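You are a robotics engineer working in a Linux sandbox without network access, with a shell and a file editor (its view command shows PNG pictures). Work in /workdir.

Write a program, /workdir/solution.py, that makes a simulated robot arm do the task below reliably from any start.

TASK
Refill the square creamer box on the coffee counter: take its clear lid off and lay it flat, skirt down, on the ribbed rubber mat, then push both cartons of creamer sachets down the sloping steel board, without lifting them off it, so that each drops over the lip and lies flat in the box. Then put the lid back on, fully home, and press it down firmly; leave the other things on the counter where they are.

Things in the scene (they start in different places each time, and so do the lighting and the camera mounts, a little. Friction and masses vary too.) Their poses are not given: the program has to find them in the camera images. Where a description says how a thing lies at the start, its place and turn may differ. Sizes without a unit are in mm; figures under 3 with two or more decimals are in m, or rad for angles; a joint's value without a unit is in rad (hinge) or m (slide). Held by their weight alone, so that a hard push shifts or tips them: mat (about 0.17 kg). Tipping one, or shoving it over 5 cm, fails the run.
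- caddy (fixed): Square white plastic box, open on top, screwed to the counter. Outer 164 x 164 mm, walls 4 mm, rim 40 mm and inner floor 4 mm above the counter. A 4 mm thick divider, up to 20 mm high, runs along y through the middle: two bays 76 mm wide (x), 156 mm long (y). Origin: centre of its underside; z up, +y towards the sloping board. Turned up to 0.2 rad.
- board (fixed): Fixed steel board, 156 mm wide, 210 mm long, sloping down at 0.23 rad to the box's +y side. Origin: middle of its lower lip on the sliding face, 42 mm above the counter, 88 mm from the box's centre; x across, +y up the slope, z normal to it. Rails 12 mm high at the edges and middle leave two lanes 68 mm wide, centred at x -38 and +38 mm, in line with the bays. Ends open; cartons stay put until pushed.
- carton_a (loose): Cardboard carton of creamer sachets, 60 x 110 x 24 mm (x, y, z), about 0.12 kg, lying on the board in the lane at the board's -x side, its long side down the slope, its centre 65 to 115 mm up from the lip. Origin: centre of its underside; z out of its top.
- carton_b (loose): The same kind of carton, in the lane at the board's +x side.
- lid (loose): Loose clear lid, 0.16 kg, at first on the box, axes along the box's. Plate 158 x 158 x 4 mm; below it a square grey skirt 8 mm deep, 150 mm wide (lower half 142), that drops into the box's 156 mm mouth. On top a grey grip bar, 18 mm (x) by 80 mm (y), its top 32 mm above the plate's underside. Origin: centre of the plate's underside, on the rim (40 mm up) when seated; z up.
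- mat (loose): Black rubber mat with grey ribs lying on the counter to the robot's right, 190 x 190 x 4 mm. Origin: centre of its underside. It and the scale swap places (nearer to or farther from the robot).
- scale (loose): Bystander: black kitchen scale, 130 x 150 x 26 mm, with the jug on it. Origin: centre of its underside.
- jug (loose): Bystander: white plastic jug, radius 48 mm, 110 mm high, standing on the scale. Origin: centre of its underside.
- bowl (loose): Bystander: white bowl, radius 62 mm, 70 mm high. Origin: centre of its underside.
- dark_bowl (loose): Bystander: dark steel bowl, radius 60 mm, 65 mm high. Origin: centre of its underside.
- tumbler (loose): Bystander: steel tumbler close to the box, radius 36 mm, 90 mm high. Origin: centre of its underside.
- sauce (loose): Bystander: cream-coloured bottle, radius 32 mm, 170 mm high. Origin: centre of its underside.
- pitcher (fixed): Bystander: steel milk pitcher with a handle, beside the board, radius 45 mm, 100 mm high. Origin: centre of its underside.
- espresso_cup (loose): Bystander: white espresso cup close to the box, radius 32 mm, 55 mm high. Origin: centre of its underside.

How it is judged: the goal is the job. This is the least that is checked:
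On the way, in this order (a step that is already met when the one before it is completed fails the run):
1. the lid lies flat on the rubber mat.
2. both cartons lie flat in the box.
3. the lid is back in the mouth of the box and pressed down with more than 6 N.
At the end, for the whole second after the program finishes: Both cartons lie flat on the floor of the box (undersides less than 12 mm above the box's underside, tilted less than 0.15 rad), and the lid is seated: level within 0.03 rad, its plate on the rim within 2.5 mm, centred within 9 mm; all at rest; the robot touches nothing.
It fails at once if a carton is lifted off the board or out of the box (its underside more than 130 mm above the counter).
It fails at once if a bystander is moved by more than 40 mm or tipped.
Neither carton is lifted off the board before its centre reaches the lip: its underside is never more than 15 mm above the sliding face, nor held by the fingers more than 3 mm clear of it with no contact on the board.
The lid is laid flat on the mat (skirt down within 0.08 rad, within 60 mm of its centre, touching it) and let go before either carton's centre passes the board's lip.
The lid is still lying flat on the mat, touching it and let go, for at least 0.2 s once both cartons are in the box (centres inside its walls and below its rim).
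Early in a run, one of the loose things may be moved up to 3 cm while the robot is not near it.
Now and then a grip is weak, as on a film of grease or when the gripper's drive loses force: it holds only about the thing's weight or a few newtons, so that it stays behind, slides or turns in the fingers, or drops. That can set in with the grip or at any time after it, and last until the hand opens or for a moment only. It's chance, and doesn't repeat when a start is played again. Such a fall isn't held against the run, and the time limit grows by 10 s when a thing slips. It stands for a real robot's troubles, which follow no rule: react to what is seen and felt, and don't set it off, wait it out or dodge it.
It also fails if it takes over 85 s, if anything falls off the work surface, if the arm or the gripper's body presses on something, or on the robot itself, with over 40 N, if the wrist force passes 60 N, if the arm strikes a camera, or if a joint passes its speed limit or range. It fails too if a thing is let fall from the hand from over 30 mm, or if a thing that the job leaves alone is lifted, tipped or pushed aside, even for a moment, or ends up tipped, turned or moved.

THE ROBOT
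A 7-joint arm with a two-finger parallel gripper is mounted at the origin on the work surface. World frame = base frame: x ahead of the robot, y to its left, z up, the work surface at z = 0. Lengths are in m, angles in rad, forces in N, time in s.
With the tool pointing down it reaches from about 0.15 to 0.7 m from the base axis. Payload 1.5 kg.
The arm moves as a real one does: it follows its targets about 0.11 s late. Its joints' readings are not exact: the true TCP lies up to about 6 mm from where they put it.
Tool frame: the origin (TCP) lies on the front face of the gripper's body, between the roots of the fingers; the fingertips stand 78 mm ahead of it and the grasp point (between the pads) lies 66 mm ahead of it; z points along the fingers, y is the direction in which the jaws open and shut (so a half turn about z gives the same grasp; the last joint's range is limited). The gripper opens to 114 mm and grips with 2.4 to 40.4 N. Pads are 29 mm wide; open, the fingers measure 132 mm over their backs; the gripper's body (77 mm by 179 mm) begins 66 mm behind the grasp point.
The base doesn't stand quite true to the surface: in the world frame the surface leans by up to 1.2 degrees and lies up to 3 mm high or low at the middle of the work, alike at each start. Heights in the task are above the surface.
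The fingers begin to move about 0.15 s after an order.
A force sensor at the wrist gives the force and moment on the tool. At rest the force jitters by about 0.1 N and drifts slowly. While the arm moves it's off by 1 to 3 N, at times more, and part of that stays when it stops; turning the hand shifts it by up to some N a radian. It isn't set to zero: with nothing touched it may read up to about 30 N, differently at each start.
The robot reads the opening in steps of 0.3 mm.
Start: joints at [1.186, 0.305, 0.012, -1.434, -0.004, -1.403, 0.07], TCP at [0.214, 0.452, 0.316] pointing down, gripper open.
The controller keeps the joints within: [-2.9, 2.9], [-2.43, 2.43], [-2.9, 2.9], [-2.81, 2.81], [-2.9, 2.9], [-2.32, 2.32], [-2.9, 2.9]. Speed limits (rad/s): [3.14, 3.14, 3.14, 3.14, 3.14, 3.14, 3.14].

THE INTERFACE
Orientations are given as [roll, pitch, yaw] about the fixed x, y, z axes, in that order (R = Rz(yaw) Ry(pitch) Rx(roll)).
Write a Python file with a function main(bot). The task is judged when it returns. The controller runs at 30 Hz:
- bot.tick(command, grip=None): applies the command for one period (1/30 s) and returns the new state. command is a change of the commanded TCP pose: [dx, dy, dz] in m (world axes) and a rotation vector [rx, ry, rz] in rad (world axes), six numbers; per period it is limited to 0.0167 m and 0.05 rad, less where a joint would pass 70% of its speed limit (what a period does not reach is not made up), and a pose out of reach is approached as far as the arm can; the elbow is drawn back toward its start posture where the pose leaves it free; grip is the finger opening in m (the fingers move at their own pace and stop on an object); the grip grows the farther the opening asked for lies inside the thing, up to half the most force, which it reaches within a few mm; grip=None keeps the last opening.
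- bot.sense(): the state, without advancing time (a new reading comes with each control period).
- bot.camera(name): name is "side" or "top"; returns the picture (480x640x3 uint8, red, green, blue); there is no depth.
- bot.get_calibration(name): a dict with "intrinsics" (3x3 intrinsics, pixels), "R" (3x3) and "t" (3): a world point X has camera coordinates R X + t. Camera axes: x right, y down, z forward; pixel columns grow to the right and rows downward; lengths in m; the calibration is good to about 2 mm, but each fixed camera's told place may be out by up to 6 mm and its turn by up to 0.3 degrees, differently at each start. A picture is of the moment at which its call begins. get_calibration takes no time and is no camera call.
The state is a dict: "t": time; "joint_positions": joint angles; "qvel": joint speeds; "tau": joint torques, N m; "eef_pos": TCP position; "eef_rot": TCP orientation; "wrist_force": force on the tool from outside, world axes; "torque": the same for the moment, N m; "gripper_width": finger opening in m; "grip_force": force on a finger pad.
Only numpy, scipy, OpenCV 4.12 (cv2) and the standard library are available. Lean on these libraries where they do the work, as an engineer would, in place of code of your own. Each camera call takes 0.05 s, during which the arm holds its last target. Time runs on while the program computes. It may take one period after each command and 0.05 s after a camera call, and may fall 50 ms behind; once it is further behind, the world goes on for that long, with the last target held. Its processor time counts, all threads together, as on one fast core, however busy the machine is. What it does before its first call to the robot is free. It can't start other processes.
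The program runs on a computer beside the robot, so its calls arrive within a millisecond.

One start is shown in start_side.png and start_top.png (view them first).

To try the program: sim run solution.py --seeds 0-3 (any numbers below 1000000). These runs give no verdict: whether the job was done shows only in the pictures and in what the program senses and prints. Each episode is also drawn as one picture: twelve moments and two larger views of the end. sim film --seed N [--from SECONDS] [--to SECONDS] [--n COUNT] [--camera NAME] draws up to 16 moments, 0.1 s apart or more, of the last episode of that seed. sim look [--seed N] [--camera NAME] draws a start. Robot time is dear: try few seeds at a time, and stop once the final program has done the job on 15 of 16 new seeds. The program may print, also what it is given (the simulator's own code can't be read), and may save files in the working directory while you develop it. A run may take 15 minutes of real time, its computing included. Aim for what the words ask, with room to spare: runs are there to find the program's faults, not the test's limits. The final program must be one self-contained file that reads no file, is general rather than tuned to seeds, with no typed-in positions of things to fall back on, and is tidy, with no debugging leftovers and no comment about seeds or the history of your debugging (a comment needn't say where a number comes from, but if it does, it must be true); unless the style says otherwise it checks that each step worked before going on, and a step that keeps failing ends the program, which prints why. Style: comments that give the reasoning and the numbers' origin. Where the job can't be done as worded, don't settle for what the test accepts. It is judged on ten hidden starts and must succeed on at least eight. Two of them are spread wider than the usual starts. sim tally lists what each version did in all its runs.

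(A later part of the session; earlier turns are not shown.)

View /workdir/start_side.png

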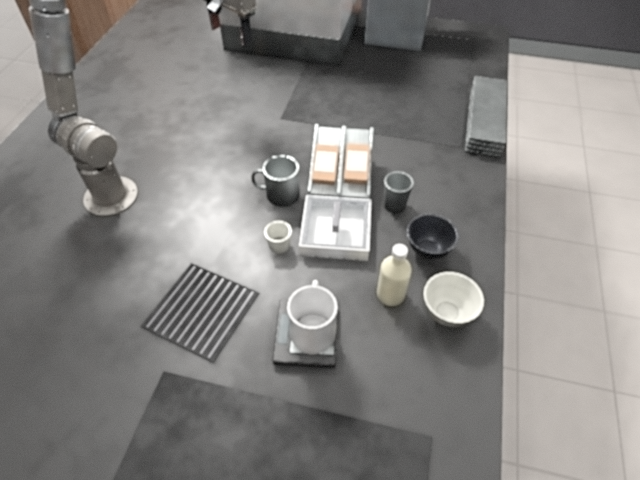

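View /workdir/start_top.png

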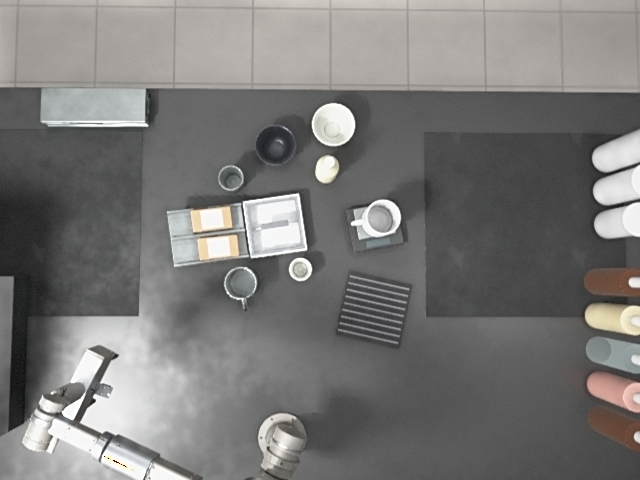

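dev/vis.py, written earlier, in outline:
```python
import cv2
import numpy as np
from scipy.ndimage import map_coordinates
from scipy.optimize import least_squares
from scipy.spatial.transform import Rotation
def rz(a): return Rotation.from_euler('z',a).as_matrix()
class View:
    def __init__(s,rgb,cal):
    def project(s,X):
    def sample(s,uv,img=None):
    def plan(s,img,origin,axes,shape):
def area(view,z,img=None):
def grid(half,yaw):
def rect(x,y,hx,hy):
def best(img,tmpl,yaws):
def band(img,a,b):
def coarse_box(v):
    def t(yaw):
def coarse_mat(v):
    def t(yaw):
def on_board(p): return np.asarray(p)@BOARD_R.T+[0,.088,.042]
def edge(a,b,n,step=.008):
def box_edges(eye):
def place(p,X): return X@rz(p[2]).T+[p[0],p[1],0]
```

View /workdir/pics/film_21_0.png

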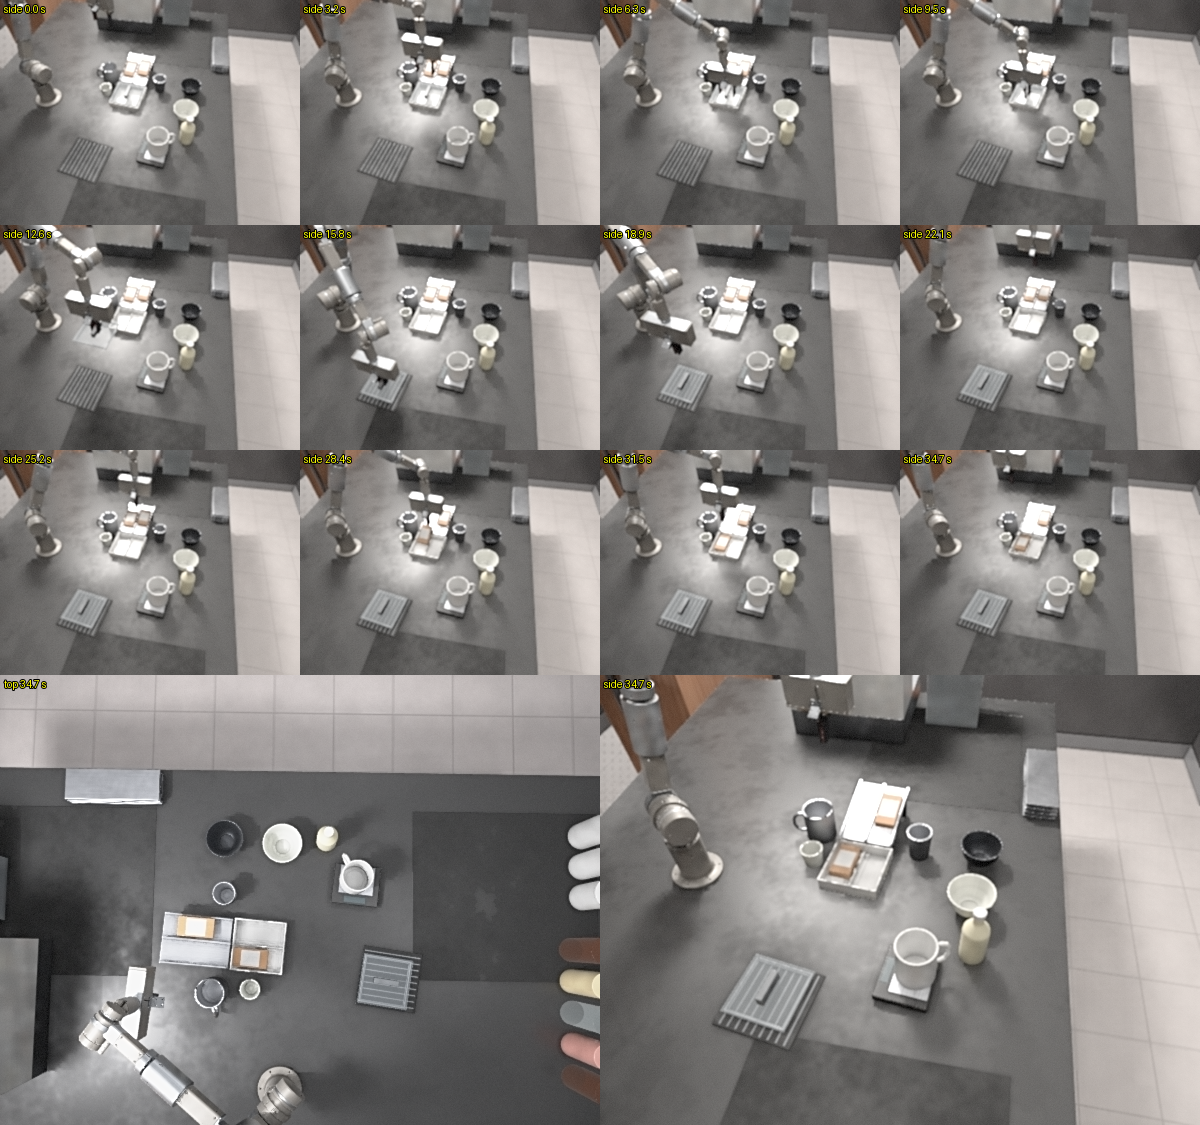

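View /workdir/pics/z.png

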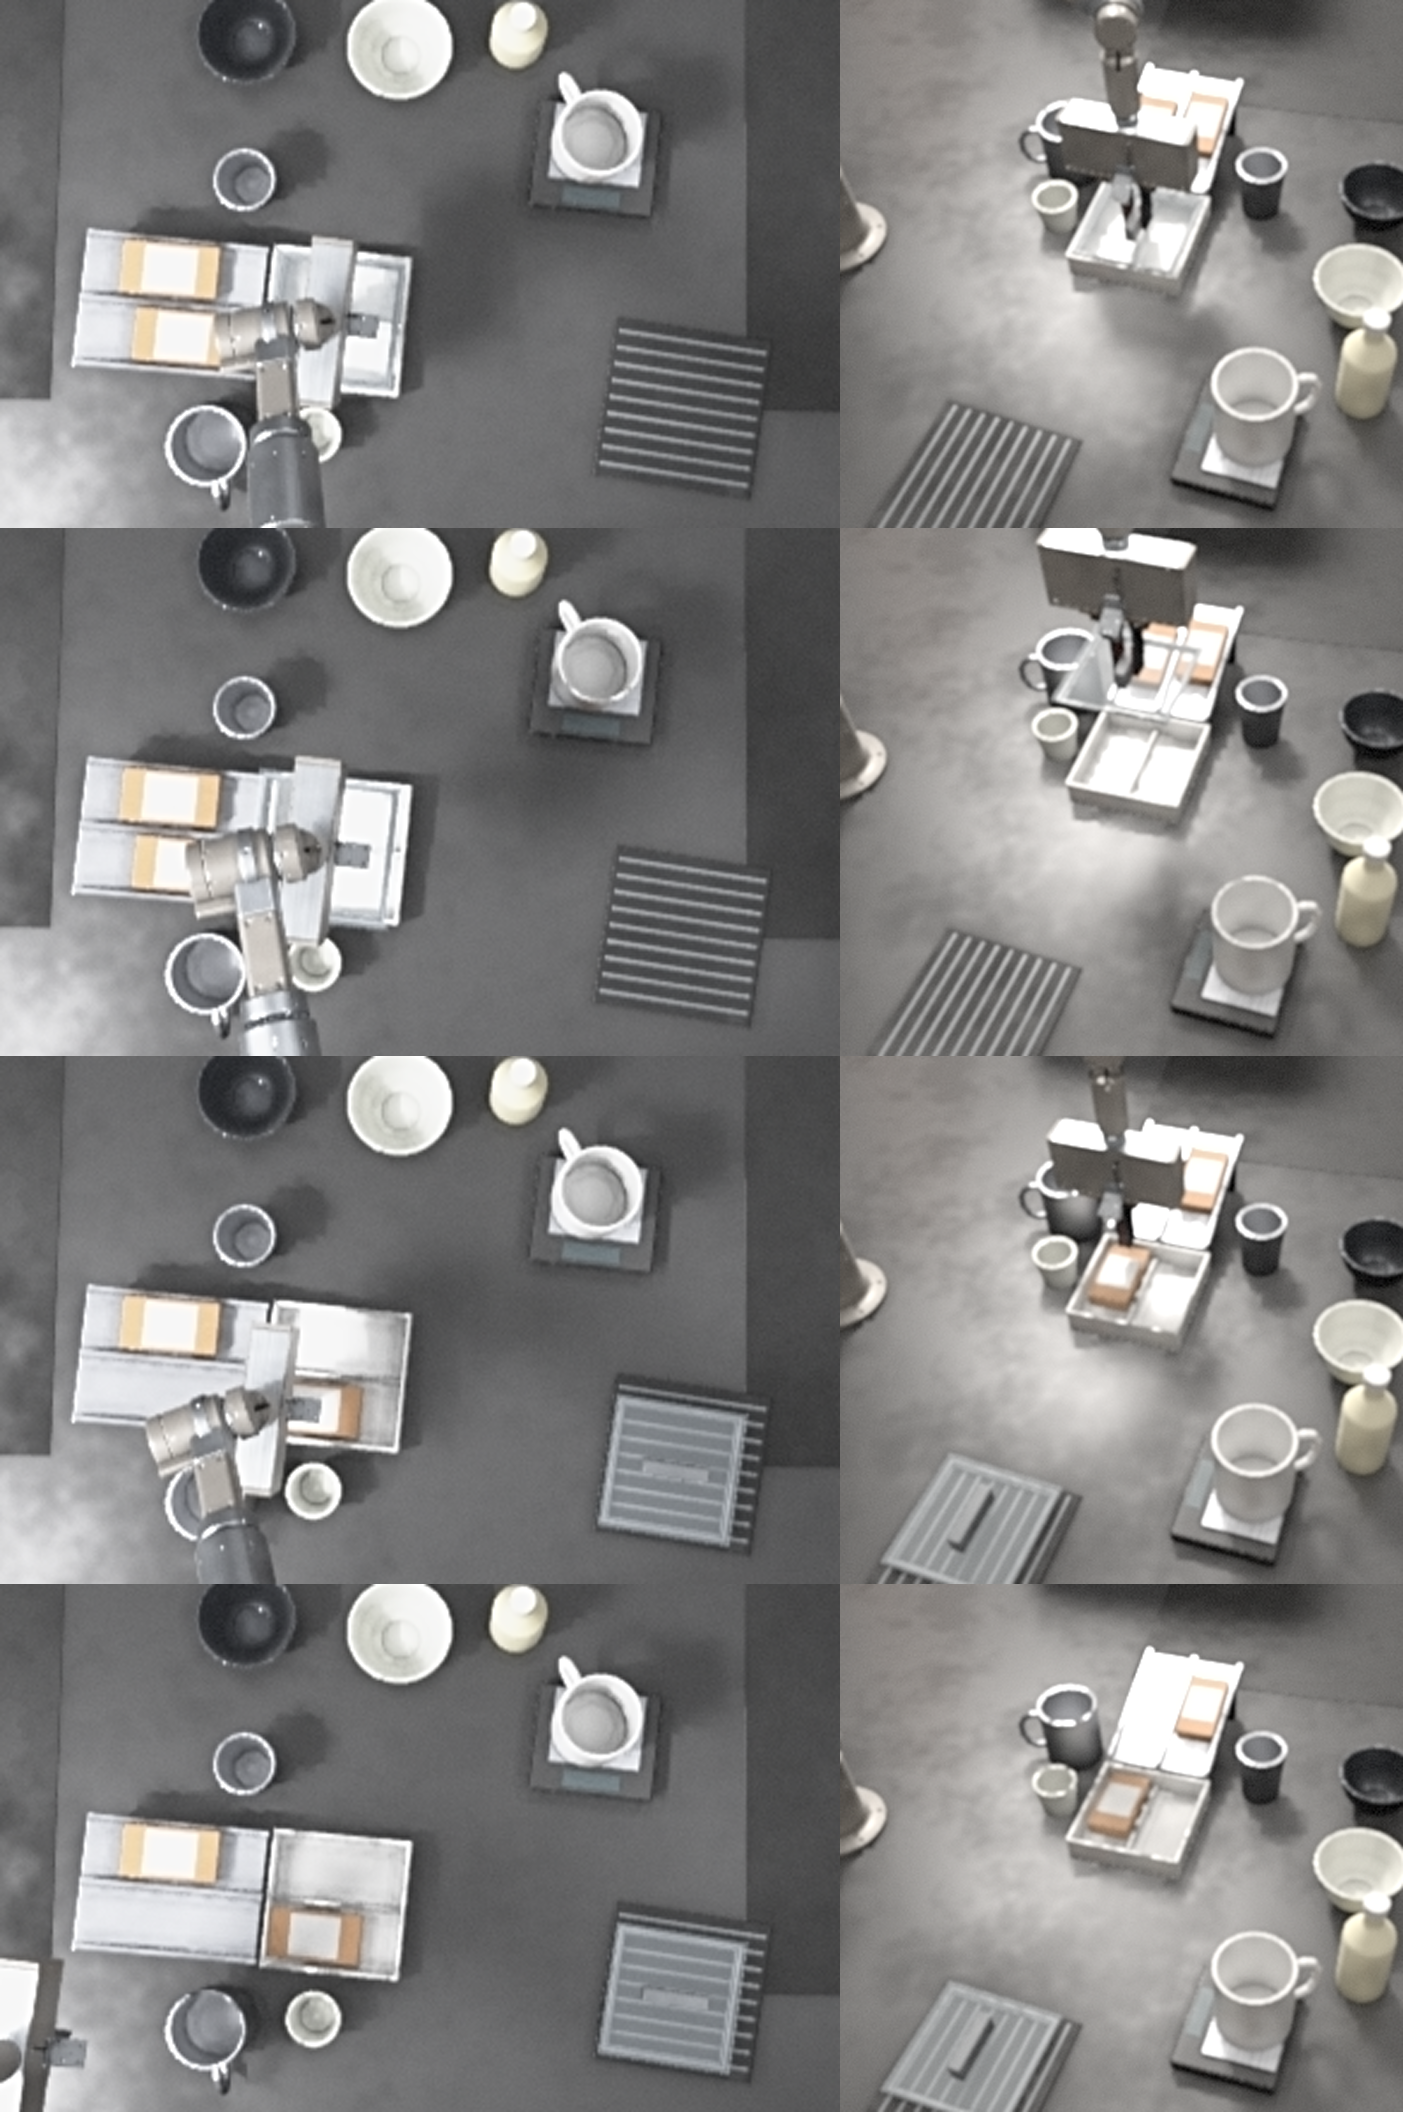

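```bash
cd /workdir; cat > dev/t2.py <<'E'
import sys,pickle,glob,time
sys.path.insert(0,'dev')
from vis import *
np.set_printoptions(precision=4,suppress=True,linewidth=200)
d=pickle.load(open('data/e1.pkl','rb'))
for k in d['pics']:
    v=View(d['pics'][k]['top'],d['cal']['top']); print(k,np.round(coarse_mat(v),3),d['pics'][k]['s']['eef_rot'],d['pics'][k]['s']['joint_positions'])
v=View(d['pics']['start']['top'],d['cal']['top']); p,_=fit(v,box_edges,coarse_box(v)[1:]); R=rz(p[2])
ims=[]
for k in('push1','end'):
    v=View(d['pics'][k]['top'],d['cal']['top'])
    im=v.plan(v.rgb,np.r_[p[:2],.04]-R@[.12,.12,0],.0005*R.T[:2],(480,600)); cv2.rectangle(im,(84,84),(396,396),(255,0,0),1)
    ims.append(np.hstack([im,cv2.resize(d['pics'][k]['side'][135:255,230:360],None,fx=4,fy=4,interpolation=cv2.INTER_CUBIC)]))
ims.append(np.hstack([cv2.resize(d['pics']['push0']['side'][30:150,250:400],None,fx=4,fy=4,interpolation=cv2.INTER_CUBIC),cv2.resize(d['pics']['above']['side'][90:210,220:350],None,fx=4,fy=4,interpolation=cv2.INTER_CUBIC)]))
cv2.imwrite('pics/z.png',np.vstack(ims)[...,::-1])
E
python3 dev/t2.py
```

View /workdir/pics/z.png

```text
start [ 0.898  0.342 -0.33  -0.131] [-3.1361  0.0024  1.1317] [ 1.1872  0.3049  0.0146 -1.4388  0.0013 -1.4     0.0692]
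above [ 0.9    0.342 -0.33  -0.131] [ 3.1364 -0.0023  1.4845] [ 0.398   0.253  -0.188  -1.6164  0.0497 -1.2712 -1.2831]
grip [ 0.902  0.345 -0.345 -0.131] [ 3.1362 -0.0027  1.4777] [ 0.2918  0.3997 -0.0626 -1.8674  0.0329 -0.8695 -1.2646]
lift [ 0.905  0.345 -0.345 -0.131] [ 3.1367 -0.0022  1.4813] [ 0.2836  0.228  -0.0496 -1.6391  0.0123 -1.2695 -1.2496]
mat [ 0.58   0.345 -0.348 -0.131] [ 3.1357 -0.002   1.4789] [ 0.5613  0.4272  0.2818 -1.3577 -0.1214 -1.3679 -0.6361]
push0 [ 0.562  0.345 -0.348 -0.131] [3.14   0.0012 1.4815] [ 0.6884  0.5248  0.0904 -1.4963 -0.0524 -1.1227 -0.6921]
push1 [ 0.581  0.345 -0.348 -0.131] [ 3.1361 -0.0025  1.4798] [ 0.4498  0.3584 -0.061  -1.9074  0.0275 -0.8706 -1.1047]
end [ 0.579  0.345 -0.348 -0.131] [ 3.1348 -0.0023  1.4792] [ 0.837   0.2009  0.1145 -1.5565 -0.028  -1.3801 -0.5247]
```

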